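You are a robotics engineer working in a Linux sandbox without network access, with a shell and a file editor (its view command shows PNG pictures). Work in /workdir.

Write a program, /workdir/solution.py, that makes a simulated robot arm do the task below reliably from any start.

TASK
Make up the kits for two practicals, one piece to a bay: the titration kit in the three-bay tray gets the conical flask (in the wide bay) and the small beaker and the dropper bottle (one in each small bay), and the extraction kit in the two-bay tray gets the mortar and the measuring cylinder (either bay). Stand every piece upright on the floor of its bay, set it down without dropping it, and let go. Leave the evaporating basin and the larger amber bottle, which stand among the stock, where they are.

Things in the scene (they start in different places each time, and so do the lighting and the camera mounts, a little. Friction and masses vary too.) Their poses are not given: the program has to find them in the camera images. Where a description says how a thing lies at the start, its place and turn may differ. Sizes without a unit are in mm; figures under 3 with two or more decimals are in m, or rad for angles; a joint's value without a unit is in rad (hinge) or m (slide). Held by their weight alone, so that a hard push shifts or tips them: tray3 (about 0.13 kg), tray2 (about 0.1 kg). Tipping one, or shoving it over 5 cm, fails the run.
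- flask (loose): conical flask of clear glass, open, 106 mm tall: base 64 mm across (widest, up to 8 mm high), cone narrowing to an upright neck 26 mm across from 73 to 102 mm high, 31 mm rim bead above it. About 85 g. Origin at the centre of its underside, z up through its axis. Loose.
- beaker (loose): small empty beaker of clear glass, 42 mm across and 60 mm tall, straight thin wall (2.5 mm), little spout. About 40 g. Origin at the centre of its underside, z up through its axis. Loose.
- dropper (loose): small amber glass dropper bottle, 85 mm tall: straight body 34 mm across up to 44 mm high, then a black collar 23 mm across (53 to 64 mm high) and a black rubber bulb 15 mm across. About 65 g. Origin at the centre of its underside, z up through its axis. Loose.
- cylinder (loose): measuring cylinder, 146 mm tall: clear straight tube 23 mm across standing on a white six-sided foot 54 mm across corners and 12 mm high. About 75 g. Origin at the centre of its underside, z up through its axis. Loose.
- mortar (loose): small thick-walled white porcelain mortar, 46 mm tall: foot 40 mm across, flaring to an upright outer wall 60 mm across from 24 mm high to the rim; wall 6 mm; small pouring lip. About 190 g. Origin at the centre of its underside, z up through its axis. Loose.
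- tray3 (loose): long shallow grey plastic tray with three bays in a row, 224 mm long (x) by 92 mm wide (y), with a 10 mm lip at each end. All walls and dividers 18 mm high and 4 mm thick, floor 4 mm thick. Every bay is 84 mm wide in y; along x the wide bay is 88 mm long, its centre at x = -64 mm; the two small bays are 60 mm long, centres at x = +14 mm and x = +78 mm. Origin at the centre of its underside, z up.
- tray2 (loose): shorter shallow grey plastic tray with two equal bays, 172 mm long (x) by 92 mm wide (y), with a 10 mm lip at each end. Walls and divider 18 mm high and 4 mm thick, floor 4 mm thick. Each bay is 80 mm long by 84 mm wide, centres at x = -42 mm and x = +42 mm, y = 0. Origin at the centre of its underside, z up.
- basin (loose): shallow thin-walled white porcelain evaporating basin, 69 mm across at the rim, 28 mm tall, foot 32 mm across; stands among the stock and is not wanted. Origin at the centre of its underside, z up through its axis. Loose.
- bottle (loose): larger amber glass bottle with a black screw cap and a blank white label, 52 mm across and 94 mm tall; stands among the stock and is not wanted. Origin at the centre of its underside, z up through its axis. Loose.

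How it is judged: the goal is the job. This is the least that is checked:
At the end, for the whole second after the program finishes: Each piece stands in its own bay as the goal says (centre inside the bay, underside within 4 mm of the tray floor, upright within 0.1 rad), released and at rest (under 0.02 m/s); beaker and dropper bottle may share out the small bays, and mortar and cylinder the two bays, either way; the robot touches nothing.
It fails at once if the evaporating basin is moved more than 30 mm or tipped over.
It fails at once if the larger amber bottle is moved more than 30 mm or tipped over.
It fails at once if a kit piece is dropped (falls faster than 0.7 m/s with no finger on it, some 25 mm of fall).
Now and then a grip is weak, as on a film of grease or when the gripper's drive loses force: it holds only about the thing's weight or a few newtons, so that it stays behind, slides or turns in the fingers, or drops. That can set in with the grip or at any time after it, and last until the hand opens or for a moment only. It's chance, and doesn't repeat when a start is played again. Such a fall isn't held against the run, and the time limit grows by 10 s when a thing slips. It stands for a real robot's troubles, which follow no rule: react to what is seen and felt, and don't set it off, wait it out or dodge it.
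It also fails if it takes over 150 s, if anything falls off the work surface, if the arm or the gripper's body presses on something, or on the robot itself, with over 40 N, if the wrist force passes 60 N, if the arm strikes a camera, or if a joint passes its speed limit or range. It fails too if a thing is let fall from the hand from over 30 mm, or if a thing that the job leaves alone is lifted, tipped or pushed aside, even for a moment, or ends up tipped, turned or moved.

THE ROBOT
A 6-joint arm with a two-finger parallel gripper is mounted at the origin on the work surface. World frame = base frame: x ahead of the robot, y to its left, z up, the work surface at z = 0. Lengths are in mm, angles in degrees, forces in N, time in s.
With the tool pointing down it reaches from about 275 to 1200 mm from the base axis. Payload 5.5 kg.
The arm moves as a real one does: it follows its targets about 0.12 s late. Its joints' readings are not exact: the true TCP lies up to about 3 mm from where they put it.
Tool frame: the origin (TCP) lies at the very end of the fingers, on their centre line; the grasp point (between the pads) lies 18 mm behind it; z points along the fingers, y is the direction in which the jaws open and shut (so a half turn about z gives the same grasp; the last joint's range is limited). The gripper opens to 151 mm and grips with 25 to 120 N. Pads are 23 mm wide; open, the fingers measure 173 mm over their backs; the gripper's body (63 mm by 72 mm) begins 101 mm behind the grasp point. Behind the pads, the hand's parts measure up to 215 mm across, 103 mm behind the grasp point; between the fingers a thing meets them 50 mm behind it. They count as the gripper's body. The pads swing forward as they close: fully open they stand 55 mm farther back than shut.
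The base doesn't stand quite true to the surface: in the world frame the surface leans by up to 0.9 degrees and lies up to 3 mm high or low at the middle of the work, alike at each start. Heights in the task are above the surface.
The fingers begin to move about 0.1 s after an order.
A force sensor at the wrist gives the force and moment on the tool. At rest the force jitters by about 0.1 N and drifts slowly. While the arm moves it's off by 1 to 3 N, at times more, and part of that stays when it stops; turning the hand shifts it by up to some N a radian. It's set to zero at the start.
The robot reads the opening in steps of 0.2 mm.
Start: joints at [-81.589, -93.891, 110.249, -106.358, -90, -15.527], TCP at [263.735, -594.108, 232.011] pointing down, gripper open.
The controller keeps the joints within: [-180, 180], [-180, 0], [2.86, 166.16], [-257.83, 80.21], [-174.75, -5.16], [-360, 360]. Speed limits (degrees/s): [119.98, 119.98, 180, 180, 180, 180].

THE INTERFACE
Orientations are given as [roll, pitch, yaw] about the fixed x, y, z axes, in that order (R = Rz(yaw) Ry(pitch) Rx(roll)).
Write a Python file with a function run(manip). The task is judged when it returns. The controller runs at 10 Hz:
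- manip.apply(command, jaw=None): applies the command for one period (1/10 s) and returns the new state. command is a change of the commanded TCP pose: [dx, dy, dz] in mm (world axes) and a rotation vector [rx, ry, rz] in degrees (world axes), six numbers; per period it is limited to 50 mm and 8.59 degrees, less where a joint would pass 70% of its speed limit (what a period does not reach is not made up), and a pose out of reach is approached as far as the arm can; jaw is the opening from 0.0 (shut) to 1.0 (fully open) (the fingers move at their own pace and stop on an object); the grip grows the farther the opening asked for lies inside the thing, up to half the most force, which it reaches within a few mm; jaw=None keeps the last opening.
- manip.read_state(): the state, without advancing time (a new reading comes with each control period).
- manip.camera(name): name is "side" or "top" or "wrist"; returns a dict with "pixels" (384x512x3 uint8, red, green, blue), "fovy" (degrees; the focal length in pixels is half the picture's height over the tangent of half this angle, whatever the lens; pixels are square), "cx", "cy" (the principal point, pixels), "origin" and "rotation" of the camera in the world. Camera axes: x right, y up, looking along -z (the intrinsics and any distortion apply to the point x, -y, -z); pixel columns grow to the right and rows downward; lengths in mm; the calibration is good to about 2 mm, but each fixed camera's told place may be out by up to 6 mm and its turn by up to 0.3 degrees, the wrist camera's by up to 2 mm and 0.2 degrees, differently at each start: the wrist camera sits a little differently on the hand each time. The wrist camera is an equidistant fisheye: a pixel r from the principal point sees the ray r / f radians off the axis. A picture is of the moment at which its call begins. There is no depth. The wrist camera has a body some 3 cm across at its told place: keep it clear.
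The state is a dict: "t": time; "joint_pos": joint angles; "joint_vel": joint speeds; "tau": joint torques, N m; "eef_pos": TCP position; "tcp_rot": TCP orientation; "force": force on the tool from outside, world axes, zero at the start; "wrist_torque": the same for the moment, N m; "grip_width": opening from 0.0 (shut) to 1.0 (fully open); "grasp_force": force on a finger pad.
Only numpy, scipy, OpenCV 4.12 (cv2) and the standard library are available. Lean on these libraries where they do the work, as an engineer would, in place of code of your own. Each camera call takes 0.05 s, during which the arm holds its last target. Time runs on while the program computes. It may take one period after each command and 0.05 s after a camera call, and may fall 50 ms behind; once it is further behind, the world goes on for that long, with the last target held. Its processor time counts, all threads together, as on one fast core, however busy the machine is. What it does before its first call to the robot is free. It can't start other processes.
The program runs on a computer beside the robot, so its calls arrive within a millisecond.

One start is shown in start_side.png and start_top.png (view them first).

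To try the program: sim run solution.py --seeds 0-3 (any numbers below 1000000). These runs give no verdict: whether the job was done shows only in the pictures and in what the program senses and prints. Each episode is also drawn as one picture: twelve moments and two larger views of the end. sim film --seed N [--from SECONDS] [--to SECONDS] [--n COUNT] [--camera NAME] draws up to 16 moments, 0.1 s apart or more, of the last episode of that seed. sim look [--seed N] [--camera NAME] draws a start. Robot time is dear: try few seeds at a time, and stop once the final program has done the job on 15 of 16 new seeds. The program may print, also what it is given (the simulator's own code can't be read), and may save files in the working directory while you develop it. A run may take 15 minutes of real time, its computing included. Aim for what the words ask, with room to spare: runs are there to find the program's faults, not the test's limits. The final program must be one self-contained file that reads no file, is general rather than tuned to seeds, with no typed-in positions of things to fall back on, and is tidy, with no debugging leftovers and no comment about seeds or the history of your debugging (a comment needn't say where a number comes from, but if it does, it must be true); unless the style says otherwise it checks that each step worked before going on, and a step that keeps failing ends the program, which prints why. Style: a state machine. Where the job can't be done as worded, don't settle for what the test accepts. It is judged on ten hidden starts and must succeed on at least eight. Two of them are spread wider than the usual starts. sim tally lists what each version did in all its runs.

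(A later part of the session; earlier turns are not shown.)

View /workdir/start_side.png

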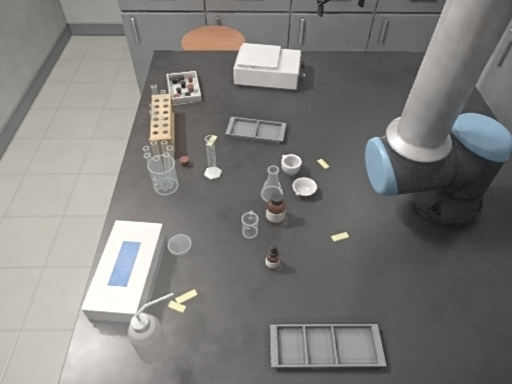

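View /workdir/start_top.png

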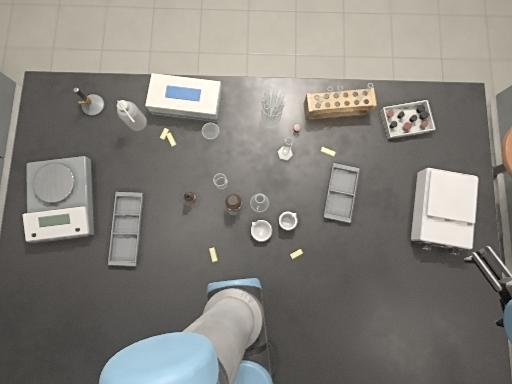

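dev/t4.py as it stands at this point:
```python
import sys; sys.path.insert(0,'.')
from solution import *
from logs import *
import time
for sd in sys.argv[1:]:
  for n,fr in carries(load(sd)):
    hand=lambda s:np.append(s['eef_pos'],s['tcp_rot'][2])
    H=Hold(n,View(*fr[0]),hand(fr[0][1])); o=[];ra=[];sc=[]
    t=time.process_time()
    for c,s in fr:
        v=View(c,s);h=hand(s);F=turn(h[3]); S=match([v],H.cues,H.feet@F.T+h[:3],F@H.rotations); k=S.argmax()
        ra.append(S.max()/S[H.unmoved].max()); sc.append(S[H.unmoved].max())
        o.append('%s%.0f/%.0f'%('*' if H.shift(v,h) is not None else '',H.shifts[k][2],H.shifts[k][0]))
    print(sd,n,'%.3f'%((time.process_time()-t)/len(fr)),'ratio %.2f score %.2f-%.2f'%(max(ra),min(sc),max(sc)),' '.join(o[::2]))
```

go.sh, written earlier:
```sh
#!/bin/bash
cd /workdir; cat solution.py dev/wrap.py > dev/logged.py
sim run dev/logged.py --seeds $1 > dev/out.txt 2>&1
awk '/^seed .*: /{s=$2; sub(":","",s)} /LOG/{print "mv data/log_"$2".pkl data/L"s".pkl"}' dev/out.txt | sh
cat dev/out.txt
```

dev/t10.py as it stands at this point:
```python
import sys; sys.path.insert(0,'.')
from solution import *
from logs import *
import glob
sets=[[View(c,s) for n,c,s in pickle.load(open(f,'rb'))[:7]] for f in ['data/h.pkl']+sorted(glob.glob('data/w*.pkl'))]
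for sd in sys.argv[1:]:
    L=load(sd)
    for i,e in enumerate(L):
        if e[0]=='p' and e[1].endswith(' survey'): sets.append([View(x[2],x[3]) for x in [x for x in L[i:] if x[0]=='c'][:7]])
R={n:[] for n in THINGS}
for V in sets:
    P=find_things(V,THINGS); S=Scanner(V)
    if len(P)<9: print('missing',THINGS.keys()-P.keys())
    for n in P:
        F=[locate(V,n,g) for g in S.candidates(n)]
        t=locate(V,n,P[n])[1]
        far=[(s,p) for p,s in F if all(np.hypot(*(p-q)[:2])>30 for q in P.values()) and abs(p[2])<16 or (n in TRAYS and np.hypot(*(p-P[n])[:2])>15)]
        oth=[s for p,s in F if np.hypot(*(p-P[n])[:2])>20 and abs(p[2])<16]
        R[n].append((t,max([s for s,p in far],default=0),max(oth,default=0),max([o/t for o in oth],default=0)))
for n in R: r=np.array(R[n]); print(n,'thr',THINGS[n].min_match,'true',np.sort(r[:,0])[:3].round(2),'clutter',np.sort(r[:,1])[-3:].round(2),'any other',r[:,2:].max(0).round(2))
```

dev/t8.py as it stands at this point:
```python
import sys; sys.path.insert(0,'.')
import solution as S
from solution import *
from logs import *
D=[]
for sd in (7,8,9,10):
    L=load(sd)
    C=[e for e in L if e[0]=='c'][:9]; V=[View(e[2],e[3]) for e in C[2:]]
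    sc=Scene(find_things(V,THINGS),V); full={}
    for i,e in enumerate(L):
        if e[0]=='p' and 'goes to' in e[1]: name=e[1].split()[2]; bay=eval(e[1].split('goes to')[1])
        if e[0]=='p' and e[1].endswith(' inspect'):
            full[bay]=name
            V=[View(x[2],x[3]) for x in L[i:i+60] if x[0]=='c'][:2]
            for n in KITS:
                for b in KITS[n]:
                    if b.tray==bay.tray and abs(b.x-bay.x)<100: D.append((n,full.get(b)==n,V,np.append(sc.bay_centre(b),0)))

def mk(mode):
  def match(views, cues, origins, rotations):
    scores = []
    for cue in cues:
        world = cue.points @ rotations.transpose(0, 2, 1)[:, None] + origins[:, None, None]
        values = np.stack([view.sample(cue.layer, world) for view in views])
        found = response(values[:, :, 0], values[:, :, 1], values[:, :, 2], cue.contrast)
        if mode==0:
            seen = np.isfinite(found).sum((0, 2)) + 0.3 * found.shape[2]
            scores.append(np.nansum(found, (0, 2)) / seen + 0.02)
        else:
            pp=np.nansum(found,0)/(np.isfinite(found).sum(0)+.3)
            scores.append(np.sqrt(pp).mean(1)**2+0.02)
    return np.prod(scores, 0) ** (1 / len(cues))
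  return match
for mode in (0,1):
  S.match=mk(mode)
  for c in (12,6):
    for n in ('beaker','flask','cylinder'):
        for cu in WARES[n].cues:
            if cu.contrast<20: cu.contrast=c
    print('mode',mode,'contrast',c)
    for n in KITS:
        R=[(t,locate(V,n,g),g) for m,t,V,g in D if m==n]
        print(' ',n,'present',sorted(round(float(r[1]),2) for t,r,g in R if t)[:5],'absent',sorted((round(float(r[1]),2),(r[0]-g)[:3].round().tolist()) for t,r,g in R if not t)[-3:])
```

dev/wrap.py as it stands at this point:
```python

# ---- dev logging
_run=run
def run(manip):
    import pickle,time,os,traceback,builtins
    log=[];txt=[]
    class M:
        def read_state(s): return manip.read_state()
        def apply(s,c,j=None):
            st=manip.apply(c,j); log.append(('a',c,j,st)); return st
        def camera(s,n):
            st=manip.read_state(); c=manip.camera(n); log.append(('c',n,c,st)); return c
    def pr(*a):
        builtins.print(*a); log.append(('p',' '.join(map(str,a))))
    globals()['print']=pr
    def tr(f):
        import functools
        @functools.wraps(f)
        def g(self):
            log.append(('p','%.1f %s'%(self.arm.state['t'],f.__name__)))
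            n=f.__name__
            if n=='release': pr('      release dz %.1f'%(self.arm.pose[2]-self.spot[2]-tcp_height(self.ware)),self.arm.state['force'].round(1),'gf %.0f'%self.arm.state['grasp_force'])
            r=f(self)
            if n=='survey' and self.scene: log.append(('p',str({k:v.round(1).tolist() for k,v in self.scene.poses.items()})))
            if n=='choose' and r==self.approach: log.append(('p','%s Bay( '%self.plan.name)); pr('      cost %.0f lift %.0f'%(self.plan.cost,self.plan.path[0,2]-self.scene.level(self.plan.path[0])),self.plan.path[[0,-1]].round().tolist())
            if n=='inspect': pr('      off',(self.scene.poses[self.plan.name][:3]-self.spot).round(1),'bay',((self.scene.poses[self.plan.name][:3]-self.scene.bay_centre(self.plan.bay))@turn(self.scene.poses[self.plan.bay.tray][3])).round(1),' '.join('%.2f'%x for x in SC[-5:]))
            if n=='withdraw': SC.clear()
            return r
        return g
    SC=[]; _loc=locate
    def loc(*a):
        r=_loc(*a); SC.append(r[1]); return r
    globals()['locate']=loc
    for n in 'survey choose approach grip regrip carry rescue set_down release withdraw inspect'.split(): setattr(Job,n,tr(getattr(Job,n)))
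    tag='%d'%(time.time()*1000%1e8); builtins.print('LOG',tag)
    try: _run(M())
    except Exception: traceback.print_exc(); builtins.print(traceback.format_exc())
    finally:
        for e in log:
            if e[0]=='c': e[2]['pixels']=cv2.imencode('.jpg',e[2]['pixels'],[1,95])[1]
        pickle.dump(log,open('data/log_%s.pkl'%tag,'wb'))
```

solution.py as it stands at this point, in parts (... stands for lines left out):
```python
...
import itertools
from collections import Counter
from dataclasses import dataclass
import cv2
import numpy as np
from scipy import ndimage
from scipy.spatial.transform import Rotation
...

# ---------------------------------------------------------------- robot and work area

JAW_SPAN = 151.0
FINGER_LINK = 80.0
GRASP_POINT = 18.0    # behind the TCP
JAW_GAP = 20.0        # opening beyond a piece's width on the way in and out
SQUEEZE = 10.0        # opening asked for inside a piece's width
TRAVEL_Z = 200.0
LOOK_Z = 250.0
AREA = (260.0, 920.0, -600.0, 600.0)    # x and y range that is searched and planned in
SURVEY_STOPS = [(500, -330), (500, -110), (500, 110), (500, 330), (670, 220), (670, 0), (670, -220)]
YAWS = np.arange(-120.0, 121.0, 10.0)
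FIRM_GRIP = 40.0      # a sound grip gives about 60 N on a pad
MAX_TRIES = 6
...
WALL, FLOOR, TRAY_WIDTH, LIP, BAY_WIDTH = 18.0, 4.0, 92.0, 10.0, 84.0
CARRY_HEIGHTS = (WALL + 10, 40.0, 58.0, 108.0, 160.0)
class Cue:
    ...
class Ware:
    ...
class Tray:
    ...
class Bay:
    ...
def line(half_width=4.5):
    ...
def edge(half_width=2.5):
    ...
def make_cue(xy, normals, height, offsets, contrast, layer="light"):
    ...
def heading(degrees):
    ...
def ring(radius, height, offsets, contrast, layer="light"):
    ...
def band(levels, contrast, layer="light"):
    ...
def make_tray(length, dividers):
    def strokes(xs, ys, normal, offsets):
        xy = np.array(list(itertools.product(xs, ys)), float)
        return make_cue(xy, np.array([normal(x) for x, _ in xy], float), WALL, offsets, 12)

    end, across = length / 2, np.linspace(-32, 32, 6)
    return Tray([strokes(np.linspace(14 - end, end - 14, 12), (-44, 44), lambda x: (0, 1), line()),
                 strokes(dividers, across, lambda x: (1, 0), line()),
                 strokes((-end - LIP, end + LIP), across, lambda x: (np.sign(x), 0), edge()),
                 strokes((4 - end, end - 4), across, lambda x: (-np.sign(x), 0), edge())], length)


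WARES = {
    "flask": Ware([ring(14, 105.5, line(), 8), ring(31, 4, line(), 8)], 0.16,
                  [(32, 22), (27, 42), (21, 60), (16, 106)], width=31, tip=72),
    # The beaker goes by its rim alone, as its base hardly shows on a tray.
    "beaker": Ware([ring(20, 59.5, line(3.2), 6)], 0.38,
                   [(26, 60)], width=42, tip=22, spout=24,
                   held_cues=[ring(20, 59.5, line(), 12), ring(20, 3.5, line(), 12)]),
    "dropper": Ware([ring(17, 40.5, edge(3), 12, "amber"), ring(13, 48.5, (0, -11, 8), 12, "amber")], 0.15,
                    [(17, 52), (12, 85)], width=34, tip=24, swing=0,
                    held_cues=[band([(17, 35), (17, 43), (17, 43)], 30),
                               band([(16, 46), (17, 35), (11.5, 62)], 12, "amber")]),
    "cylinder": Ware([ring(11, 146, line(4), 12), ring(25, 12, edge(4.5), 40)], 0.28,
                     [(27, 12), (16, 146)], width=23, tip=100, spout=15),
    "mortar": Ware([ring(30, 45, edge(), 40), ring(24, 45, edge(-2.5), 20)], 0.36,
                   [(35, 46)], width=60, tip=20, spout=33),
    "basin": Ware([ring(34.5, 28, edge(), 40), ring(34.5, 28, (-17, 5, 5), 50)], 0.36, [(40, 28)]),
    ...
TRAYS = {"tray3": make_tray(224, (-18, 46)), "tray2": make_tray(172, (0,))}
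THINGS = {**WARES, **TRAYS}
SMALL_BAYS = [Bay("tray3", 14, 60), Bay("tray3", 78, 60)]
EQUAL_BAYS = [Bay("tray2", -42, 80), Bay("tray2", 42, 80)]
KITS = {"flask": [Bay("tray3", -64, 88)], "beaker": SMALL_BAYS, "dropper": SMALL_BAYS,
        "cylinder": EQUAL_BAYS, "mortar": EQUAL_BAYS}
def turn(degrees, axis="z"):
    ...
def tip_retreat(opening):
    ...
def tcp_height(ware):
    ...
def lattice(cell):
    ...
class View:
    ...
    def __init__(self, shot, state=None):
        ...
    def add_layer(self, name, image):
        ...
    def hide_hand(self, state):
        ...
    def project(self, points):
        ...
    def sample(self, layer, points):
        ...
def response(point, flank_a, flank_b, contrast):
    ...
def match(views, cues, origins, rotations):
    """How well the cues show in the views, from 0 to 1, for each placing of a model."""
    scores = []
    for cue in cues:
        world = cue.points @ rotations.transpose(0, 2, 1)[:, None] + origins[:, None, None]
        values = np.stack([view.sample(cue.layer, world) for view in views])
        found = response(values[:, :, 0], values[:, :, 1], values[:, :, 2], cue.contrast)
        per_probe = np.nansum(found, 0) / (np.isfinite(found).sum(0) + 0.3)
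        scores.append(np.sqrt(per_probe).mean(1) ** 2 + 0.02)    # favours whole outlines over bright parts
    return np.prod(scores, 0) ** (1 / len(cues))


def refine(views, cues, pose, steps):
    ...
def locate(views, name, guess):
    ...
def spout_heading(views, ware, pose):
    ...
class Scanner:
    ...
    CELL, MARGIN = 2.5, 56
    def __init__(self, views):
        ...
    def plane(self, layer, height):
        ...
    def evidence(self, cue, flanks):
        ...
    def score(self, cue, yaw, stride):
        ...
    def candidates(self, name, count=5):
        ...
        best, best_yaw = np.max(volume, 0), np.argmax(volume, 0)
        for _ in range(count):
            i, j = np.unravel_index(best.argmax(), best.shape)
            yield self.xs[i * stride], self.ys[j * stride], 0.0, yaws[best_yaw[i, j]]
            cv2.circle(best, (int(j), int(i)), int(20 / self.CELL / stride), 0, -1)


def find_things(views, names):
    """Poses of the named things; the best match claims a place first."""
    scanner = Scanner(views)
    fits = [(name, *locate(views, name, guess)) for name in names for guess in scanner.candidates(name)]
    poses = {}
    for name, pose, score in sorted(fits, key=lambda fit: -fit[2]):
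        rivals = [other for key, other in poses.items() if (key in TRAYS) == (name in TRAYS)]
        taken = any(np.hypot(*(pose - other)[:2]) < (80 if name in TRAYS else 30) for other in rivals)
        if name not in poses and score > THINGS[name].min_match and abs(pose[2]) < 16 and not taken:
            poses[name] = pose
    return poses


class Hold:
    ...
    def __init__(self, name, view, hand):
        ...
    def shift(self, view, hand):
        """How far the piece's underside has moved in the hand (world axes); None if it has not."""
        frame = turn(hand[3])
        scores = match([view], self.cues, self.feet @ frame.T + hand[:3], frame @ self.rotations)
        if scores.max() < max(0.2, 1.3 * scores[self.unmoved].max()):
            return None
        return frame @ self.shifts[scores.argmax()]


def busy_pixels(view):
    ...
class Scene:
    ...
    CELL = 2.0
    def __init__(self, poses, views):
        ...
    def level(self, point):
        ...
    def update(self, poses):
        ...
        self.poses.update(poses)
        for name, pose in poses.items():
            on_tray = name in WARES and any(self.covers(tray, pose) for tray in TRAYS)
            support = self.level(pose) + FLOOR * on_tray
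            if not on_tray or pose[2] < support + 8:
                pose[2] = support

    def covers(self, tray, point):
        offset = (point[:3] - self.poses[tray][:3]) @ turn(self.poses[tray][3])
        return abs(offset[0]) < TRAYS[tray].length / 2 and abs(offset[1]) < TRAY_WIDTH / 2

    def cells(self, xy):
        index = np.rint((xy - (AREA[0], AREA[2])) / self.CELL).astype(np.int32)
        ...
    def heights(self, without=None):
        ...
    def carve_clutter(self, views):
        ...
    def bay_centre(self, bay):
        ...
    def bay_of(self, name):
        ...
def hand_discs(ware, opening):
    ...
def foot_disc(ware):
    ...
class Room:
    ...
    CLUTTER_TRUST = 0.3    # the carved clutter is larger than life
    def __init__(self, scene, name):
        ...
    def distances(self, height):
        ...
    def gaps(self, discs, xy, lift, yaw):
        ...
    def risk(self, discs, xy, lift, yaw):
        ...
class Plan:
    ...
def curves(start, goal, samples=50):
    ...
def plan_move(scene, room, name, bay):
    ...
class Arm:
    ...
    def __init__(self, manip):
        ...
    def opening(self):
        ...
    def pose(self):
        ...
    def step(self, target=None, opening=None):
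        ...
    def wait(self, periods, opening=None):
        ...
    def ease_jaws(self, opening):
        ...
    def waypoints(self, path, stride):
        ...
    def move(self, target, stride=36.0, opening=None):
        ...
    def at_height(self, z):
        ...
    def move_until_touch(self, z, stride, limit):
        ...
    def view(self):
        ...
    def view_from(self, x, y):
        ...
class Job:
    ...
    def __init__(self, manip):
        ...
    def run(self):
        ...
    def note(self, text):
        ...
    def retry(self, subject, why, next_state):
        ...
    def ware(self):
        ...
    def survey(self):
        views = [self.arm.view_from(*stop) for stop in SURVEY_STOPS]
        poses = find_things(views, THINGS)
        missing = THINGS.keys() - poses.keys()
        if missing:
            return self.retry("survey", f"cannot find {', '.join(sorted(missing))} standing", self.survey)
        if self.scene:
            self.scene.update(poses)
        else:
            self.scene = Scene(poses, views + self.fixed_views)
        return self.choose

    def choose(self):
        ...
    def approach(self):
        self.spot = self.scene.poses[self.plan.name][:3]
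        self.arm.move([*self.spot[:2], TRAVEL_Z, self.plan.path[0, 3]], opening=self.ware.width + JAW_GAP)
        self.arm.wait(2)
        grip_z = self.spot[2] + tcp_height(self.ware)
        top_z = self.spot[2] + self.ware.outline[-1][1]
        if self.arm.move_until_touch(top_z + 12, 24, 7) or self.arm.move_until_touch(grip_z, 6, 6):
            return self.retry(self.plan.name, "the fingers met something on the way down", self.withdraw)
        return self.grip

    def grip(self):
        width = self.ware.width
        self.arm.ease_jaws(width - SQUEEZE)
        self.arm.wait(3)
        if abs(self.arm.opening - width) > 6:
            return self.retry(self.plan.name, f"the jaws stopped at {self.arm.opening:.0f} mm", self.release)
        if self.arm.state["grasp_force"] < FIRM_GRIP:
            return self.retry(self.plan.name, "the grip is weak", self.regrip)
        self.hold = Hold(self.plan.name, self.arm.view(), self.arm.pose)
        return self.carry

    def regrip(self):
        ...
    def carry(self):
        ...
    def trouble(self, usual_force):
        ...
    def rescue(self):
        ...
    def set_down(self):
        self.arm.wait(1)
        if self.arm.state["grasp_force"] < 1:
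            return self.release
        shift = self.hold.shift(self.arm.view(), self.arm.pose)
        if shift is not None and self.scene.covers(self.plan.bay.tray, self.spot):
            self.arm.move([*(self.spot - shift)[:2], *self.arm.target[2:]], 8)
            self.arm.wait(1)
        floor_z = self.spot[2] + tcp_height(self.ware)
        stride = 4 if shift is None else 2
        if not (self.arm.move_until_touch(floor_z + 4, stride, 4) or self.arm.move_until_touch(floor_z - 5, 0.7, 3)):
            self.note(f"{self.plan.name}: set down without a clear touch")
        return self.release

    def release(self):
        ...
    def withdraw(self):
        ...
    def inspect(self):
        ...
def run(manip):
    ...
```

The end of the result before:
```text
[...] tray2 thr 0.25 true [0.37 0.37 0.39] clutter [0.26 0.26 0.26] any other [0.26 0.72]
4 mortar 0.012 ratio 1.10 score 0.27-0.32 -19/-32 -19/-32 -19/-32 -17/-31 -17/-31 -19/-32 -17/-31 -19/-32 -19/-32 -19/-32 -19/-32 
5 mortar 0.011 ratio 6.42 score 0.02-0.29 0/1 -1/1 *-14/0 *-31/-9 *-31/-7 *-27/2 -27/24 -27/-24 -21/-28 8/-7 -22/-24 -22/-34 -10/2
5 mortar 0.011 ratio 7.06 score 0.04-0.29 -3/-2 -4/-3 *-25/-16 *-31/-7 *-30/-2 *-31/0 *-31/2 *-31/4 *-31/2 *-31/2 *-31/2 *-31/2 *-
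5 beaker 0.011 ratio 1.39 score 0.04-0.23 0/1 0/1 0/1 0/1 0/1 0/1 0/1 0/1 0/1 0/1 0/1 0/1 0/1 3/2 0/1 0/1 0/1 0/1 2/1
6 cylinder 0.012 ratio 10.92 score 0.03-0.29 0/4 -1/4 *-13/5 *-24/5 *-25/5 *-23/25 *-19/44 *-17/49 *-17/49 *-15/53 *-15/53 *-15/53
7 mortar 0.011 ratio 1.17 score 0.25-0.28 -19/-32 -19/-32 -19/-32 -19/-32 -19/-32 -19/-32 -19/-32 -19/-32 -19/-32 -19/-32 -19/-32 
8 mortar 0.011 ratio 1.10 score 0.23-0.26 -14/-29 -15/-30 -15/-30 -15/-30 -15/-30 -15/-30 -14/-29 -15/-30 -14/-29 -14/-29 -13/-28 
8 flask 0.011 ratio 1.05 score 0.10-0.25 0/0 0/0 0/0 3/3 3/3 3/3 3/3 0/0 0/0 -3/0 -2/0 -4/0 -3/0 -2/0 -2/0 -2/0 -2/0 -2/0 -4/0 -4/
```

```bash
cd /workdir; python3 - <<'E'
s=open('solution.py').read()
def rep(a,b):
    global s
    assert s.count(a)==1,a
    s=s.replace(a,b)
rep('''        per_probe = np.nansum(found, 0) / (np.isfinite(found).sum(0) + 0.3)
        scores.append(np.sqrt(per_probe).mean(1) ** 2 + 0.02)    # favours whole outlines over bright parts
''','''        seen = np.isfinite(found).sum(0)
        # The mean of square roots favours a whole outline over a bright part of one.
        root = np.sqrt(np.nansum(found, 0) * seen).sum(1) / np.maximum(seen.sum(1), 1)
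        scores.append(root ** 2 * seen.mean(1) / (seen.mean(1) + 0.3) + 0.02)
''')
rep('''Ware([ring(34.5, 28, edge(), 40), ring(34.5, 28, (-17, 5, 5), 50)], 0.36, [(40, 28)]),''','''Ware([ring(34.5, 28, edge(), 40), ring(34.5, 28, (-17, 5, 5), 50), ring(33, 28, line(6), 6)], 0.3,
                  [(40, 28)]),''')
open('solution.py','w').write(s)
s=open('dev/t10.py').read()
s=s.replace("        R[n].append(","        if n in('basin','bottle','tray2') and far: print(n,'%.2f'%t,max(far,key=lambda a:a[0])[0].round(2),max(far,key=lambda a:a[0])[1].round()) if max(f[0] for f in far)>.6*t else 0\n        R[n].append(")
open('dev/t10.py','w').write(s)
E
python3 dev/t10.py 3 4 5 6 7 8 9 10;  python3 dev/t4.py 3 4 5 6 7 8 9 10 | cut -c1-130 | awk '$5>1.03'; sed -i 's/^for mode in (0,1):/for mode in (0,):/; s/^  S.match=mk(mode)//; s/for c in (12,6):/for c in (0,):/; s/if cu.contrast<20: cu.contrast=c/pass/' dev/t8.py; python3 dev/t8.py
```

```text
bottle 0.27 0.21 [778.  28.  11.   0.]
tray2 0.36 0.23 [452. 354.   4. 179.]
tray2 0.37 0.23 [ 534. -359.   -2.  170.]
flask thr 0.16 true [0.34 0.35 0.44] clutter [0.14 0.15 0.17] any other [0.17 0.4 ]
beaker thr 0.38 true [0.42 0.46 0.5 ] clutter [0.18 0.19 0.19] any other [0.19 0.4 ]
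dropper thr 0.15 true [0.25 0.27 0.29] clutter [0.12 0.13 0.15] any other [0.19 0.65]
cylinder thr 0.28 true [0.43 0.48 0.5 ] clutter [0.19 0.21 0.22] any other [0.22 0.4 ]
mortar thr 0.36 true [0.55 0.6  0.63] clutter [0.29 0.31 0.31] any other [0.31 0.51]
basin thr 0.3 true [0.46 0.5  0.51] clutter [0.3  0.31 0.31] any other [0.36 0.69]
bottle thr 0.18 true [0.27 0.29 0.29] clutter [0.11 0.11 0.21] any other [0.21 0.75]
tray3 thr 0.25 true [0.44 0.45 0.45] clutter [0.26 0.27 0.28] any other [0.28 0.57]
tray2 thr 0.25 true [0.36 0.36 0.37] clutter [0.25 0.26 0.26] any other [0.26 0.65]
3 flask 0.011 ratio 1.14 score 0.14-0.53 3/3 2/3 2/3 3/3 2/3 0/0 0/3 0/3 0/3 2/3 0/3 7/-11
5 cylinder 0.012 ratio 1.04 score 0.22-0.51 -1/4 -1/4 -1/4 -1/4 -1/4 -1/4 -1/4 -1/4 -1/4 -1/4 -1/4 0/4 0/4 0/4 0/4 -1/4
5 mortar 0.012 ratio 7.71 score 0.03-0.48 0/-1 -1/2 *-14/0 *-27/-4 *-25/2 *-30/-2 -23/32 5/-2 -22/-34 6/-3 -25/-23 -16/-28 -28/-22
5 mortar 0.012 ratio 7.19 score 0.06-0.48 0/0 -1/0 *-12/0 *-31/-4 *-31/-2 *-31/0 *-23/8 *-23/8 *-23/8 *-31/2 *-31/2 *-23/8 *-31/2 
5 beaker 0.012 ratio 1.37 score 0.07-0.53 0/1 0/1 0/1 0/1 0/1 0/1 0/1 0/1 0/1 0/1 0/1 0/1 0/1 3/2 0/1 0/1 0/1 0/1 2/1
6 cylinder 0.012 ratio 17.91 score 0.03-0.55 0/4 -1/4 *-13/5 *-24/5 *-25/5 *-23/25 *-19/44 *-17/49 *-17/49 *-15/53 *-15/53 *-15/53
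8 flask 0.011 ratio 1.06 score 0.22-0.53 0/0 0/0 0/0 3/3 3/3 3/3 3/3 0/0 0/0 -3/0 -2/0 -3/0 -3/0 -2/0 -2/0 -2/0 -2/0 -2/0 -4/0 -4/
mode 0 contrast 0
  flask present [0.23, 0.28, 0.32, 0.39, 0.4] absent [(0.04, [-2.0, 0.0, 3.0]), (0.04, [0.0, -0.0, 5.0])]
  beaker present [0.46, 0.52, 0.57, 0.6, 0.61] absent [(0.27, [-2.0, -2.0, -3.0]), (0.27, [0.0, -1.0, -10.0]), (0.3, [-0.0, 2.0, -7.0])]
  dropper present [0.24, 0.32, 0.33, 0.35, 0.35] absent [(0.02, [2.0, 1.0, 0.0]), (0.02, [8.0, -6.0, 2.0]), (0.03, [4.0, 2.0, 2.0])]
  cylinder present [0.44, 0.51, 0.53, 0.55, 0.56] absent [(0.15, [-10.0, -2.0, 8.0]), (0.16, [2.0, -5.0, -9.0]), (0.16, [7.0, -4.0, 1.0])]
  mortar present [0.62, 0.63, 0.63, 0.64, 0.64] absent [(0.14, [-1.0, 3.0, -7.0]), (0.18, [-8.0, -2.0, 14.0]), (0.21, [-6.0, 8.0, 9.0])]
```

```bash
cd /workdir; python3 - <<'E'
s=open('solution.py').read()
def rep(a,b):
    global s
    assert s.count(a)==1,a
    s=s.replace(a,b)
rep("max(0.2, 1.3 *","max(0.28, 1.3 *")
rep('''    def covers(self''','''    def correct_lean(self, start, end, error):
        """Touch has shown that the bench rises `error` more than thought between two points."""
        run = (end - start)[:2]
        change = error * run / (run @ run + 150 ** 2)
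        middle = np.mean([pose[:2] for pose in self.poses.values()], 0)
        self.plane += (*change, -change @ middle)
        for pose in self.poses.values():
            pose[2] += change @ (pose[:2] - middle)

    def covers(self''')
rep('''        views = [self.arm.view_from(*stop) for stop in SURVEY_STOPS]
        poses = find_things(views, THINGS)
        missing = THINGS.keys() - poses.keys()
''','''        aside = 35 * self.failures["survey"] * (-1) ** self.failures["survey"] / 2    # moves the glare
        views = [self.arm.view_from(x, y + aside) for x, y in SURVEY_STOPS]
        poses = find_things(views, THINGS)
        needed = {self.plan.name, *TRAYS} if self.plan else THINGS.keys()
        missing = needed - poses.keys()
''')
rep('''aside = 35 * self.failures["survey"] * (-1) ** self.failures["survey"] / 2    # moves the glare''','''aside = (0, 50, -50)[self.failures["survey"] % 3]    # another try sees the glare elsewhere''')
rep('''        if not (self.arm.move_until_touch(floor_z + 4, stride, 4) or self.arm.move_until_touch(floor_z - 5, 0.7, 3)):
            self.note(f"{self.plan.name}: set down without a clear touch")
''','''        touched = (self.arm.move_until_touch(floor_z + 5, stride, 4)
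                   or self.arm.move_until_touch(floor_z - 5, 0.8, 3))
        error = self.arm.pose[2] - floor_z
        if not touched:
            self.note(f"{self.plan.name}: set down without a clear touch")
        elif shift is None and abs(error) < 5 and self.arm.state["grasp_force"] > FIRM_GRIP:
            self.scene.correct_lean(self.scene.poses[self.plan.name], self.spot, error)
''')
rep("self.spot = self.scene.poses[self.plan.name][:3]","self.spot = self.scene.poses[self.plan.name][:3].copy()")
rep("def find_things(views, names):\n    \"\"\"Poses of the named things; the best","def find_things(views):\n    \"\"\"Poses of the things that can be seen standing; the best")
rep("for name in names for guess","for name in THINGS for guess")
rep("find_things(views, THINGS)","find_things(views)")
open('solution.py','w').write(s)
w=open('dev/wrap.py').read()
w=w.replace("            st=manip.apply(c,j)","""            if INJ.get('on'):
                st=manip.read_state()
                if np.hypot(*(st['eef_pos'][:2]-INJ['goal']))<INJ['d']:
                    j=st['grip_width']+INJ['slack']/151; INJ['on']=False; pr('      INJECT %.1f at %.0f from goal, slack %.1f'%(st['t'],INJ['d'],INJ['slack']))
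            st=manip.apply(c,j)""")
w=w.replace("    log=[];txt=[]","    log=[];txt=[];INJ={};done=set();rng=np.random.default_rng()")
w=w.replace("            r=f(self)\n","""            if n=='carry' and INJECT and self.plan.name not in done and len(done)<4:
                done.add(self.plan.name); INJ.update(on=True,goal=self.plan.path[-1,:2],d=rng.uniform(50,170),slack={'mortar':1.4,'beaker':2.2,'flask':2.9,'cylinder':2.6,'dropper':3.0}[self.plan.name])
            r=f(self)
            if n=='carry': INJ['on']=False
            if n=='rescue': pr('      spot',self.spot.round(),'shift',self.hold.shift(self.arm.view(),self.arm.pose))
""")
w=w.replace("_run=run","_run=run\nINJECT=False")
open('dev/wrap.py','w').write(w)
E
sed -i 's/,THINGS)/)/' dev/t*.py
sed -i 's#cat solution.py dev/wrap.py > dev/logged.py#cat solution.py dev/wrap.py | sed "s/^INJECT=False/INJECT=${2:-False}/" > dev/logged.py#' dev/go.sh
dev/go.sh 11-12 True
```

```text
seed 11: ran (33.9 s, 3.35 s of it while the program computed)
  peaks (forces smoothed over 0.04 s; joint_speed as a share of its limit): {'wrist_N': 10.73, 'joint_speed': 0.36}
  printed:
    Traceback (most recent call last):
      File "/workdir/dev/logged.py", line 849, in run
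        try: _run(M())
             ~~~~^^^^^
      File "/workdir/dev/logged.py", line 804, in run
        Job(manip).run()
        ~~~~~~~~~~~~~~^^
      File "/workdir/dev/logged.py", line 646, in run
        state = state()
      File "/workdir/dev/logged.py", line 834, in g
        r=f(self)
      File "/workdir/dev/logged.py", line 774, in set_down
        self.scene.correct_lean(self.scene.poses[self.plan.name], self.spot, error)
        ~~~~~~~~~~~~~~~~~~~~~~~^^^^^^^^^^^^^^^^^^^^^^^^^^^^^^^^^^^^^^^^^^^^^^^^^^^^
      File "/workdir/dev/logged.py", line 393, in correct_lean
        run = (end - start)[:2]
               ~~~~^~~~~~~
    ValueError: operands could not be broadcast together with shapes (3,) (4,) 
    LOG 18862576
      10.1 s  dropper goes to Bay(tray='tray3', x=78, length=60)
          cost 4 lift 28 [[498.0, 109.0, 26.0, 30.0], [539.0, 218.0, 27.0, 30.0]]
          INJECT 18.4 at 118 from goal, slack 3.0
      18.6 s  dropper: the grip weakened
          spot [498. 109.  -2.] shift None
          release dz 4.2 [2.7 2.3 0.5] gf 0
      22.8 s  dropper stands outside its bay
          off [ 0.  -0.5  0. ] bay [ -19.2 -116.1   -4.5] 0.56 0.58 0.57 0.39
      22.8 s  dropper goes to Bay(tray='tray3', x=78, length=60)
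          cost 4 lift 28 [[498.0, 108.0, 26.0, 30.0], [539.0, 218.0, 27.0, 30.0]]
    Traceback (most recent call last):
      File "/workdir/dev/logged.py", line 849, in run
        try: _run(M())
             ~~~~^^^^^
      File "/workdir/dev/logged.py", line 804, in run
        Job(manip).run()
        ~~~~~~~~~~~~~~^^
      File "/workdir/dev/logged.py", line 646, in run
        state = state()
      File "/workdir/dev/logged.py", line 834, in g
        r=f(self)
      File "/workdir/dev/logged.py", line 774, in set_down
        self.scene.correct_lean(self.scene.poses[self.plan.name], self.spot, error)
        ~~~~~~~~~~~~~~~~~~~~~~~^^^^^^^^^^^^^^^^^^^^^^^^^^^^^^^^^^^^^^^^^^^^^^^^^^^^
      File "/workdir/dev/logged.py", line 393, in correct_lean
        run = (end - start)[:2]
               ~~~~^~~~~~~
    ValueError: operands could not be broadcast together with shapes (3,) (4,) 
seed 12: ran (55.63 s, 3.67 s of it while the program computed)
  peaks (forces smoothed over 0.04 s; joint_speed as a share of its limit): {'wrist_N': 15.86, 'joint_speed': 0.42}
  printed:
    Traceback (most recent call last):
      File "/workdir/dev/logged.py", line 849, in run
        try: _run(M())
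             ~~~~^^^^^
      File "/workdir/dev/logged.py", line 804, in run
        Job(manip).run()
        ~~~~~~~~~~~~~~^^
      File "/workdir/dev/logged.py", line 646, in run
        state = state()
      File "/workdir/dev/logged.py", line 834, in g
        r=f(self)
      File "/workdir/dev/logged.py", line 774, in set_down
        self.scene.correct_lean(self.scene.poses[self.plan.name], self.spot, error)
        ~~~~~~~~~~~~~~~~~~~~~~~^^^^^^^^^^^^^^^^^^^^^^^^^^^^^^^^^^^^^^^^^^^^^^^^^^^^
      File "/workdir/dev/logged.py", line 393, in correct_lean
        run = (end - start)[:2]
               ~~~~^~~~~~~
    ValueError: operands could not be broadcast together with shapes (3,) (4,) 
    LOG 18862632
      10.1 s  dropper goes to Bay(tray='tray3', x=14, length=60)
          cost 7 lift 28 [[504.0, -36.0, 29.0, 0.0], [611.0, 364.0, 31.0, 0.0]]
          INJECT 22.3 at 53 from goal, slack 3.0
      22.6 s  dropper: the grip weakened
          spot [611. 364.   7.] shift None
          release dz 1.3 [-0.4 -1.6  8.3] gf 8
      28.2 s  dropper stands in its bay
          off [ 0.5 -3.   0. ] bay [ 0.7 -3.4 -0. ] 0.67 0.38
      28.2 s  mortar goes to Bay(tray='tray2', x=42, length=80)
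          cost 8 lift 28 [[482.0, 92.0, 29.0, 50.0], [401.0, -396.0, 27.0, 50.0]]
          INJECT 37.5 at 117 from goal, slack 1.4
      37.8 s  mortar: the grip weakened
          spot [ 415. -308.   -1.] shift None
          release dz -0.8 [ 0.4  1.7 12.5] gf 18
      45.2 s  mortar stands outside its bay
          off [2.  1.5 0. ] bay [  2.2 -91.6  -3.6] 0.54 0.65
      45.2 s  mortar goes to Bay(tray='tray2', x=42, length=80)
          cost 4 lift 28 [[417.0, -306.0, 27.0, 30.0], [400.0, -396.0, 27.0, 30.0]]
    Traceback (most recent call last):
      File "/workdir/dev/logged.py", line 849, in run
        try: _run(M())
             ~~~~^^^^^
      File "/workdir/dev/logged.py", line 804, in run
        Job(manip).run()
        ~~~~~~~~~~~~~~^^
      File "/workdir/dev/logged.py", line 646, in run
        state = state()
      File "/workdir/dev/logged.py", line 834, in g
        r=f(self)
      File "/workdir/dev/logged.py", line 774, in set_down
        self.scene.correct_lean(self.scene.poses[self.plan.name], self.spot, error)
        ~~~~~~~~~~~~~~~~~~~~~~~^^^^^^^^^^^^^^^^^^^^^^^^^^^^^^^^^^^^^^^^^^^^^^^^^^^^
      File "/workdir/dev/logged.py", line 393, in correct_lean
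        run = (end - start)[:2]
               ~~~~^~~~~~~
    ValueError: operands could not be broadcast together with shapes (3,) (4,) 
seed 11 drawn, picture: /workdir/pics/film_42_11.png
seed 12 drawn, picture: /workdir/pics/film_42_12.png
2 run
```

```bash
cd /workdir; sed -i 's/run = (end - start)\[:2\]/span = end[:2] - start[:2]/; s/change = error \* run \/ (run @ run + 150 \*\* 2)/change = error * span \/ (span @ span + 150 ** 2)/' solution.py; sed -i 's/except Exception: traceback.print_exc(); /except Exception: /' dev/wrap.py; dev/go.sh 11-13 True
```

```text
seed 11: ran (124.24 s, 4.54 s of it while the program computed)
  peaks (forces smoothed over 0.04 s; joint_speed as a share of its limit): {'wrist_N': 15.83, 'joint_speed': 0.36}
  printed:
    LOG 18959176
      10.1 s  dropper goes to Bay(tray='tray3', x=78, length=60)
          cost 4 lift 28 [[498.0, 109.0, 26.0, 30.0], [539.0, 218.0, 27.0, 30.0]]
      18.1 s  dropper: the grip is weak
          INJECT 19.3 at 143 from goal, slack 3.0
      19.6 s  dropper: the grip weakened
          spot [498. 109.  -2.] shift None
          release dz 4.2 [2.8 1.7 0.2] gf 0
      23.8 s  dropper stands outside its bay
          off [ 0.5 -0.5  0. ] bay [ -18.7 -116.    -4.5] 0.56 0.58 0.57 0.39
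      23.8 s  dropper goes to Bay(tray='tray3', x=78, length=60)
          cost 4 lift 28 [[498.0, 108.0, 26.0, 30.0], [539.0, 218.0, 27.0, 30.0]]
      29.0 s  dropper: the grip is weak
          release dz 1.3 [0.6 1.9 8.7] gf 62
      38.8 s  dropper stands in its bay
          off [0.  0.  1.1] bay [-0.6  1.1 -0. ] 0.58 0.38
      38.8 s  cylinder goes to Bay(tray='tray2', x=-42, length=80)
          cost 7 lift 28 [[654.0, -148.0, 31.0, 40.0], [470.0, -428.0, 26.0, 40.0]]
          INJECT 47.2 at 74 from goal, slack 2.6
      47.5 s  cylinder: the grip weakened
          spot [ 470. -428.    2.] shift None
          release dz 23.9 [ 2.6  2.3 -1. ] gf 1
      51.5 s  cylinder stands in its bay
          off [-5.5  1.  -0.1] bay [ 4.6 -0.2 -0.1] 0.55 0.61
      51.5 s  flask goes to Bay(tray='tray3', x=-64, length=88)
          cost 10 lift 28 [[479.0, 14.0, 26.0, 0.0], [401.0, 247.0, 25.0, 0.0]]
          INJECT 59.0 at 160 from goal, slack 2.9
      59.2 s  flask: the grip weakened
          spot [514. 135.  -1.] shift None
          release dz -0.6 [2.  1.2 3.1] gf 2
      66.0 s  flask stands outside its bay
          off [-1.5 -1.  -0. ] bay [131.3 -87.5  -1.4] 0.57 0.38 0.54
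      66.0 s  flask goes to Bay(tray='tray3', x=-64, length=88)
          cost 9 lift 28 [[512.0, 134.0, 27.0, 0.0], [401.0, 246.0, 25.0, 0.0]]
          release dz 1.7 [-0.5  0.5 13.1] gf 61
      78.5 s  flask stands in its bay
          off [ 0.  -1.   1.5] bay [-0.1 -2.3 -0. ] 0.69 0.41
      78.5 s  beaker goes to Bay(tray='tray3', x=14, length=60)
          cost 14 lift 40 [[524.0, -145.0, 39.0, -20.0], [478.0, 232.0, 40.0, -20.0]]
          INJECT 87.4 at 105 from goal, slack 2.2
      87.6 s  beaker: the grip weakened
          spot [476. 149.  -1.] shift None
          release dz -0.2 [0.2 0.3 8.7] gf 5
      94.8 s  beaker stands outside its bay
          off [-1.  -2.5 -0. ] bay [ 14.  -83.4  -4.4] 0.58 0.60 0.41 0.66
      94.8 s  beaker goes to Bay(tray='tray3', x=14, length=60)
          cost 10 lift 28 [[475.0, 147.0, 27.0, 0.0], [477.0, 231.0, 28.0, 0.0]]
          release dz 0.5 [0.5 0.5 9.6] gf 62
     107.2 s  beaker stands in its bay
          off [-0.5 -2.   0.3] bay [-0.6 -2.  -0. ] 0.38 0.62 0.41 0.63
     107.2 s  mortar goes to Bay(tray='tray2', x=42, length=80)
          cost 12 lift 28 [[592.0, -25.0, 29.0, 40.0], [387.0, -414.0, 23.0, 30.0]]
          release dz 2.2 [ 0.7  4.8 13.9] gf 65
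     122.8 s  mortar stands in its bay
          off [ 0.5 -1.   1.9] bay [-0.2  1.  -0. ] 0.50 0.64 0.64
     122.8 s  both kits are made up
seed 12: ran (133.81 s, 4.66 s of it while the program computed)
  peaks (forces smoothed over 0.04 s; joint_speed as a share of its limit): {'wrist_N': 17.19, 'joint_speed': 0.42}
  printed:
    LOG 18959177
      10.1 s  dropper goes to Bay(tray='tray3', x=14, length=60)
          cost 7 lift 28 [[504.0, -36.0, 29.0, 0.0], [611.0, 364.0, 31.0, 0.0]]
          INJECT 21.6 at 108 from goal, slack 3.0
      21.8 s  dropper: the grip weakened
          spot [613. 284.   3.] shift None
          release dz 1.1 [ 0.1 -1.2  6.1] gf 7
      28.2 s  dropper stands outside its bay
          off [0. 0. 0.] bay [ 18.2 -77.6  -4.1] 0.65 0.38
      28.2 s  dropper goes to Bay(tray='tray3', x=14, length=60)
          cost 3 lift 28 [[613.0, 284.0, 31.0, 0.0], [611.0, 364.0, 31.0, 0.0]]
          release dz 0.9 [-1.1 -1.8 10.4] gf 62
      41.3 s  dropper stands in its bay
          off [0.  0.  0.8] bay [-0.   0.1  0. ] 0.68 0.38
      41.3 s  mortar goes to Bay(tray='tray2', x=42, length=80)
          cost 8 lift 28 [[482.0, 92.0, 29.0, 50.0], [401.0, -396.0, 26.0, 50.0]]
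          INJECT 50.2 at 152 from goal, slack 1.4
      50.5 s  mortar: the grip weakened
          spot [ 418. -291.   -2.] shift None
          release dz 0.4 [1.1 0.8 9.2] gf 21
      57.4 s  mortar stands outside its bay
          off [1. 0. 0.] bay [   4.6 -105.7   -3.3] 0.53 0.64
      57.4 s  mortar goes to Bay(tray='tray2', x=42, length=80)
          cost 5 lift 28 [[419.0, -291.0, 26.0, 40.0], [400.0, -395.0, 26.0, 40.0]]
          release dz 0.7 [-0.1  2.3 13.7] gf 65
      70.9 s  mortar stands in its bay
          off [ 0.5 -0.5  1. ] bay [-1.5 -0.3  0. ] 0.58 0.63
      70.9 s  flask goes to Bay(tray='tray3', x=-64, length=88)
          cost 10 lift 28 [[644.0, -4.0, 31.0, 0.0], [535.0, 381.0, 30.0, 0.0]]
          INJECT 80.7 at 67 from goal, slack 2.9
      80.9 s  flask: the grip weakened
          spot [535. 381.   6.] shift None
          release dz 0.2 [-0.1 -1.6  3. ] gf 2
      86.8 s  flask stands in its bay
          off [-0.5  1.  -0. ] bay [-1.1  0.3 -0. ] 0.66 0.39 0.42
      86.8 s  cylinder goes to Bay(tray='tray2', x=-42, length=80)
          cost 11 lift 28 [[502.0, 240.0, 29.0, -70.0], [482.0, -414.0, 28.0, -70.0]]
          INJECT 96.7 at 132 from goal, slack 2.6
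      97.0 s  cylinder: the grip weakened
          spot [ 515. -335.    0.] shift None
          release dz 27.9 [-0.6  0.1 -1. ] gf 1
     101.7 s  cylinder stands outside its bay
          off [-4.  -2.5 -0.1] bay [-11.4 -80.9  -3.5] 0.55 0.61
     101.7 s  cylinder goes to Bay(tray='tray2', x=-42, length=80)
          cost 5 lift 28 [[511.0, -338.0, 28.0, -80.0], [482.0, -414.0, 28.0, -80.0]]
          release dz 0.3 [-4.4  3.3 14.5] gf 62
     115.5 s  cylinder stands in its bay
          off [-1.   0.   0.3] bay [ 0.5  0.1 -0. ] 0.62 0.57 0.58
     115.5 s  beaker goes to Bay(tray='tray3', x=78, length=60)
          cost 12 lift 28 [[609.0, -168.0, 30.0, -70.0], [674.0, 351.0, 32.0, -40.0]]
          release dz 2.4 [-1.6 -0.5  8.9] gf 62
     132.3 s  beaker stands in its bay
          off [-0.5  0.5  1.7] bay [0.3 0.7 0. ] 0.56 0.34 0.63
     132.3 s  both kits are made up
seed 13: ran (105.17 s, 3.73 s of it while the program computed)
  peaks (forces smoothed over 0.04 s; joint_speed as a share of its limit): {'wrist_N': 13.98, 'joint_speed': 0.48}
  printed:
    LOG 18959177
      10.1 s  cylinder goes to Bay(tray='tray2', x=-42, length=80)
          cost 11 lift 28 [[428.0, -146.0, 27.0, 70.0], [509.0, 353.0, 29.0, 70.0]]
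          INJECT 22.6 at 81 from goal, slack 2.6
      22.8 s  cylinder: the grip weakened
          spot [509. 353.   5.] shift None
          release dz 23.9 [ 5.5 -2.7 -0.8] gf 1
      27.5 s  cylinder stands in its bay
          off [-4.5  2.5 -0.1] bay [-4.4  3.  -0.1] 0.54 0.54
      27.5 s  beaker goes to Bay(tray='tray3', x=78, length=60)
          cost 8 lift 28 [[454.0, 105.0, 28.0, 0.0], [465.0, -290.0, 28.0, 0.0]]
          INJECT 36.2 at 65 from goal, slack 2.2
      36.5 s  beaker: the grip weakened
          spot [ 465. -290.    4.] shift None
          release dz -2.1 [ 1.9 -2.6  3.5] gf 2
      42.7 s  beaker stands in its bay
          off [ 0.5 -2.   0. ] bay [ 1.4 -0.5  0. ] 0.53 0.54
      42.7 s  flask goes to Bay(tray='tray3', x=-64, length=88)
          cost 8 lift 28 [[598.0, -86.0, 30.0, 0.0], [328.0, -253.0, 26.0, 0.0]]
      47.0 s  flask: the grip is weak
          INJECT 51.5 at 68 from goal, slack 2.9
      51.8 s  flask: the grip weakened
          spot [ 328. -253.    2.] shift None
          release dz -1.4 [ 1.8 -2.4  3.2] gf 2
      57.9 s  flask stands in its bay
          off [ 0.  -2.5 -0. ] bay [ 0.8 -2.9 -0. ] 0.59 0.33
      57.9 s  dropper goes to Bay(tray='tray3', x=14, length=60)
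          cost 9 lift 28 [[522.0, 229.0, 29.0, -10.0], [403.0, -274.0, 27.0, -10.0]]
          INJECT 67.6 at 130 from goal, slack 3.0
      67.8 s  dropper: the grip weakened
          spot [ 410. -182.   -1.] shift None
          release dz -1.6 [-0.4 -1.3 12.2] gf 7
      74.6 s  dropper stands outside its bay
          off [ 1. -2.  0.] bay [-16.3  88.2  -3.8] 0.58 0.32
      74.6 s  dropper goes to Bay(tray='tray3', x=14, length=60)
          cost 4 lift 28 [[411.0, -184.0, 27.0, -10.0], [403.0, -274.0, 27.0, -10.0]]
          release dz 0.4 [-0.5 -1.3  8.7] gf 62
      87.5 s  dropper stands in its bay
          off [-0.5 -2.   0.3] bay [ 0.5 -2.   0. ] 0.61 0.38 0.59 0.30
      87.5 s  mortar goes to Bay(tray='tray2', x=42, length=80)
          cost 22 lift 28 [[692.0, 10.0, 32.0, -70.0], [590.0, 378.0, 30.0, -20.0]]
          release dz 2.7 [-2.1 -2.9  8.1] gf 65
     103.7 s  mortar stands in its bay
          off [-2.   0.   2.2] bay [-1.8  1.  -0. ] 0.59 0.52 0.62
     103.7 s  both kits are made up
seed 11 drawn, picture: /workdir/pics/film_45_11.png
seed 12 drawn, picture: /workdir/pics/film_45_12.png
seed 13 drawn, picture: /workdir/pics/film_45_13.png
3 run
mv: cannot stat 'data/log_18959177.pkl': No such file or directory
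```

```bash
cd /workdir; python3 - <<'E'
s=open('solution.py').read()
def rep(a,b):
    global s
    assert s.count(a)==1,a
    s=s.replace(a,b)
rep('''        if self.arm.state["grasp_force"] < 1:
            return self.release
''','''        if self.arm.opening < self.ware.width - SQUEEZE + 1:
            self.note(f"{self.plan.name}: no longer between the fingers")
            return self.release
''')
rep("SQUEEZE = 10.0 ","SQUEEZE = 17.0 ")
rep('''        self.arm.ease_jaws(width - SQUEEZE)
        self.arm.wait(3)
''','''        self.arm.ease_jaws(width - 5)
        self.arm.wait(4, opening=width - SQUEEZE)
''')
open('solution.py','w').write(s)
w=open('dev/wrap.py').read()
w=w.replace("{'mortar':1.4,'beaker':2.2,'flask':2.9,'cylinder':2.6,'dropper':3.0}","{'mortar':3.2,'beaker':3.2,'flask':3.6,'cylinder':3.2,'dropper':3.9}").replace("tag='%d'%(time.time()*1000%1e8)","tag='%d'%rng.integers(1e9)")
open('dev/wrap.py','w').write(w)
E
dev/go.sh 14-16 True
```

```text
seed 14: ran (120.77 s, 12.43 s of it while the program computed)
  peaks (forces smoothed over 0.04 s; joint_speed as a share of its limit): {'wrist_N': 15.09, 'joint_speed': 0.42}
  printed:
    LOG 255640119
      10.1 s  dropper goes to Bay(tray='tray3', x=78, length=60)
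          cost 4 lift 28 [[596.0, -213.0, 28.0, -60.0], [576.0, -313.0, 27.0, -60.0]]
          INJECT 18.2 at 157 from goal, slack 3.9
      18.4 s  dropper: the grip weakened
          spot [ 596. -213.   -0.] shift None
      20.4 s  dropper: set down without a clear touch
          release dz -4.8 [-0.1  0.  -0.1] gf 0
      24.8 s  dropper stands outside its bay
          off [-1.5  0.  -0. ] bay [ 10. 102.  -3.] 0.62 0.58 0.32
      24.8 s  dropper goes to Bay(tray='tray3', x=78, length=60)
          cost 4 lift 28 [[594.0, -213.0, 28.0, -60.0], [575.0, -314.0, 27.0, -60.0]]
          release dz 0.9 [-1.4  1.3 11.4] gf 62
      39.3 s  dropper stands in its bay
          off [-1.  -1.   0.8] bay [-0.4 -1.9 -0. ] 0.62 0.32
      39.3 s  cylinder goes to Bay(tray='tray2', x=-42, length=80)
          cost 5 lift 28 [[642.0, 62.0, 30.0, -70.0], [580.0, 194.0, 30.0, -70.0]]
          INJECT 46.4 at 111 from goal, slack 3.2
      46.6 s  cylinder: the grip weakened
          spot [616. 118.   2.] shift None
      50.2 s  cylinder: set down without a clear touch
          release dz -4.8 [ 0.1  0.1 -0.2] gf 0
      54.5 s  cylinder is not seen where it should be
          off [ 26.6 -56.7   0.1] bay [  41.8 -140.    -3.7] 0.66 0.09
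      64.1 s  survey: cannot find cylinder standing
      74.6 s  survey: cannot find cylinder standing
      85.5 s  survey: cannot find cylinder standing
      96.2 s  survey: cannot find cylinder standing
     107.0 s  survey: cannot find cylinder standing
     117.8 s  survey: cannot find cylinder standing
     117.8 s  giving up: survey failed 6 times, for the reasons above
seed 15: ran (147.27 s, 5.08 s of it while the program computed)
  peaks (forces smoothed over 0.04 s; joint_speed as a share of its limit): {'wrist_N': 22.75, 'joint_speed': 0.45}
  printed:
    LOG 603068467
      10.1 s  cylinder goes to Bay(tray='tray2', x=-42, length=80)
          cost 6 lift 28 [[579.0, 120.0, 30.0, 10.0], [453.0, 278.0, 28.0, 10.0]]
      17.7 s  cylinder: the grip is weak
          INJECT 21.2 at 96 from goal, slack 3.2
      21.4 s  cylinder: the grip weakened
          spot [516. 199.   1.] shift None
      25.2 s  cylinder: set down without a clear touch
          release dz -4.8 [-2.7 -0.1  0.6] gf 0
      28.7 s  cylinder stands outside its bay
          off [-7.   1.  -0.1] bay [-56.8  73.4  -3.2] 0.60 0.24 0.59
      28.7 s  cylinder goes to Bay(tray='tray2', x=-42, length=80)
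          cost 5 lift 28 [[509.0, 200.0, 29.0, 30.0], [455.0, 276.0, 28.0, 30.0]]
      33.3 s  cylinder: the grip is weak
          release dz 0.7 [-7.4 -1.3 12.5] gf 61
      42.7 s  cylinder stands in its bay
          off [-0.5  2.5  0.5] bay [ 2.1 -1.7 -0. ] 0.65 0.26 0.55
      42.7 s  flask goes to Bay(tray='tray3', x=-64, length=88)
          cost 7 lift 28 [[518.0, 58.0, 29.0, 0.0], [347.0, -214.0, 26.0, 0.0]]
          INJECT 50.4 at 111 from goal, slack 3.6
      50.7 s  flask: the grip weakened
          spot [363. -97.  -2.] shift [  0.    0.  -25.5]
      55.2 s  flask: set down without a clear touch
          release dz -4.8 [-2.7 -0.5  0.5] gf 0
      58.5 s  flask stands outside its bay
          off [0.  1.5 0. ] bay [ -1.3 119.3  -3.4] 0.56 0.54
      58.5 s  flask goes to Bay(tray='tray3', x=-64, length=88)
          cost 4 lift 28 [[363.0, -96.0, 26.0, 0.0], [347.0, -214.0, 26.0, 0.0]]
          release dz 0.4 [-3.7  1.   7.6] gf 61
      70.9 s  flask stands in its bay
          off [0.  2.  0.4] bay [0.2 2.3 0. ] 0.62 0.45
      70.9 s  dropper goes to Bay(tray='tray3', x=14, length=60)
          cost 8 lift 28 [[432.0, 184.0, 28.0, 30.0], [424.0, -225.0, 27.0, 20.0]]
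      77.2 s  dropper: the grip weakened
          spot [432. 184.  -0.] shift None
      80.1 s  dropper: set down without a clear touch
          release dz -4.7 [-3.4 -1.4  2.4] gf 17
      84.2 s  dropper stands outside its bay
          off [-1.   1.5 -0. ] bay [-50.1 407.9  -3.2] 0.56 0.64 0.29
      84.2 s  dropper goes to Bay(tray='tray3', x=14, length=60)
          cost 8 lift 28 [[431.0, 186.0, 28.0, 30.0], [424.0, -225.0, 27.0, 20.0]]
          release dz -0.4 [-4.3  0.4  9.2] gf 62
     100.0 s  dropper stands in its bay
          off [ 0.   1.5 -0.2] bay [-0.2  1.5  0. ] 0.41 0.62 0.27
     100.0 s  mortar goes to Bay(tray='tray2', x=42, length=80)
          cost 12 lift 28 [[484.0, -48.0, 28.0, -70.0], [373.0, 281.0, 27.0, -40.0]]
          INJECT 108.3 at 117 from goal, slack 3.2
     108.6 s  mortar: the grip weakened
          spot [364. 193.  -1.] shift [  0.    0.  -31.5]
     112.7 s  mortar: set down without a clear touch
          release dz -4.7 [0.2 0.9 1. ] gf 0
     116.9 s  mortar stands outside its bay
          off [0.5 1.5 0. ] bay [ 4.8 89.5 -4.4] 0.63 0.63
     116.9 s  mortar goes to Bay(tray='tray2', x=42, length=80)
          cost 7 lift 28 [[365.0, 194.0, 27.0, -30.0], [374.0, 283.0, 27.0, -30.0]]
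          release dz 0.9 [-7.2 -0.9 18.2] gf 66
     129.9 s  mortar stands in its bay
          off [0.5 1.  0.7] bay [ 0.1 -1.7  0. ] 0.47 0.61 0.61
     129.9 s  beaker goes to Bay(tray='tray3', x=78, length=60)
          cost 13 lift 28 [[603.0, 30.0, 30.0, 70.0], [487.0, -234.0, 27.0, 10.0]]
          release dz 0.8 [-4.3  0.8 12.8] gf 62
     145.7 s  beaker stands in its bay
          off [-2.   0.   0.4] bay [-2.  -0.6 -0. ] 0.53 0.24 0.59
     145.7 s  both kits are made up
seed 16: ran (92.77 s, 11.47 s of it while the program computed)
  peaks (forces smoothed over 0.04 s; joint_speed as a share of its limit): {'wrist_N': 17.89, 'joint_speed': 0.39}
  printed:
    LOG 184318558
      10.1 s  mortar goes to Bay(tray='tray2', x=42, length=80)
          cost 5 lift 28 [[545.0, -125.0, 29.0, -80.0], [555.0, -284.0, 30.0, -80.0]]
          INJECT 20.1 at 108 from goal, slack 3.2
      20.3 s  mortar: the grip weakened
          spot [ 550. -196.    2.] shift None
          release dz 8.5 [-2.5 -0.4  4.8] gf 4
      26.9 s  mortar is not seen where it should be
          off [-4.6 71.2 -0.2] bay [  2.8 158.8  -4.5] 0.44 0.14
      36.2 s  survey: cannot find mortar standing
      47.0 s  survey: cannot find mortar standing
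      57.6 s  survey: cannot find mortar standing
      68.3 s  survey: cannot find mortar standing
      79.0 s  survey: cannot find mortar standing
      89.9 s  survey: cannot find mortar standing
      89.9 s  giving up: survey failed 6 times, for the reasons above
seed 14 drawn, picture: /workdir/pics/film_48_14.png
seed 15 drawn, picture: /workdir/pics/film_48_15.png
seed 16 drawn, picture: /workdir/pics/film_48_16.png
3 run
```

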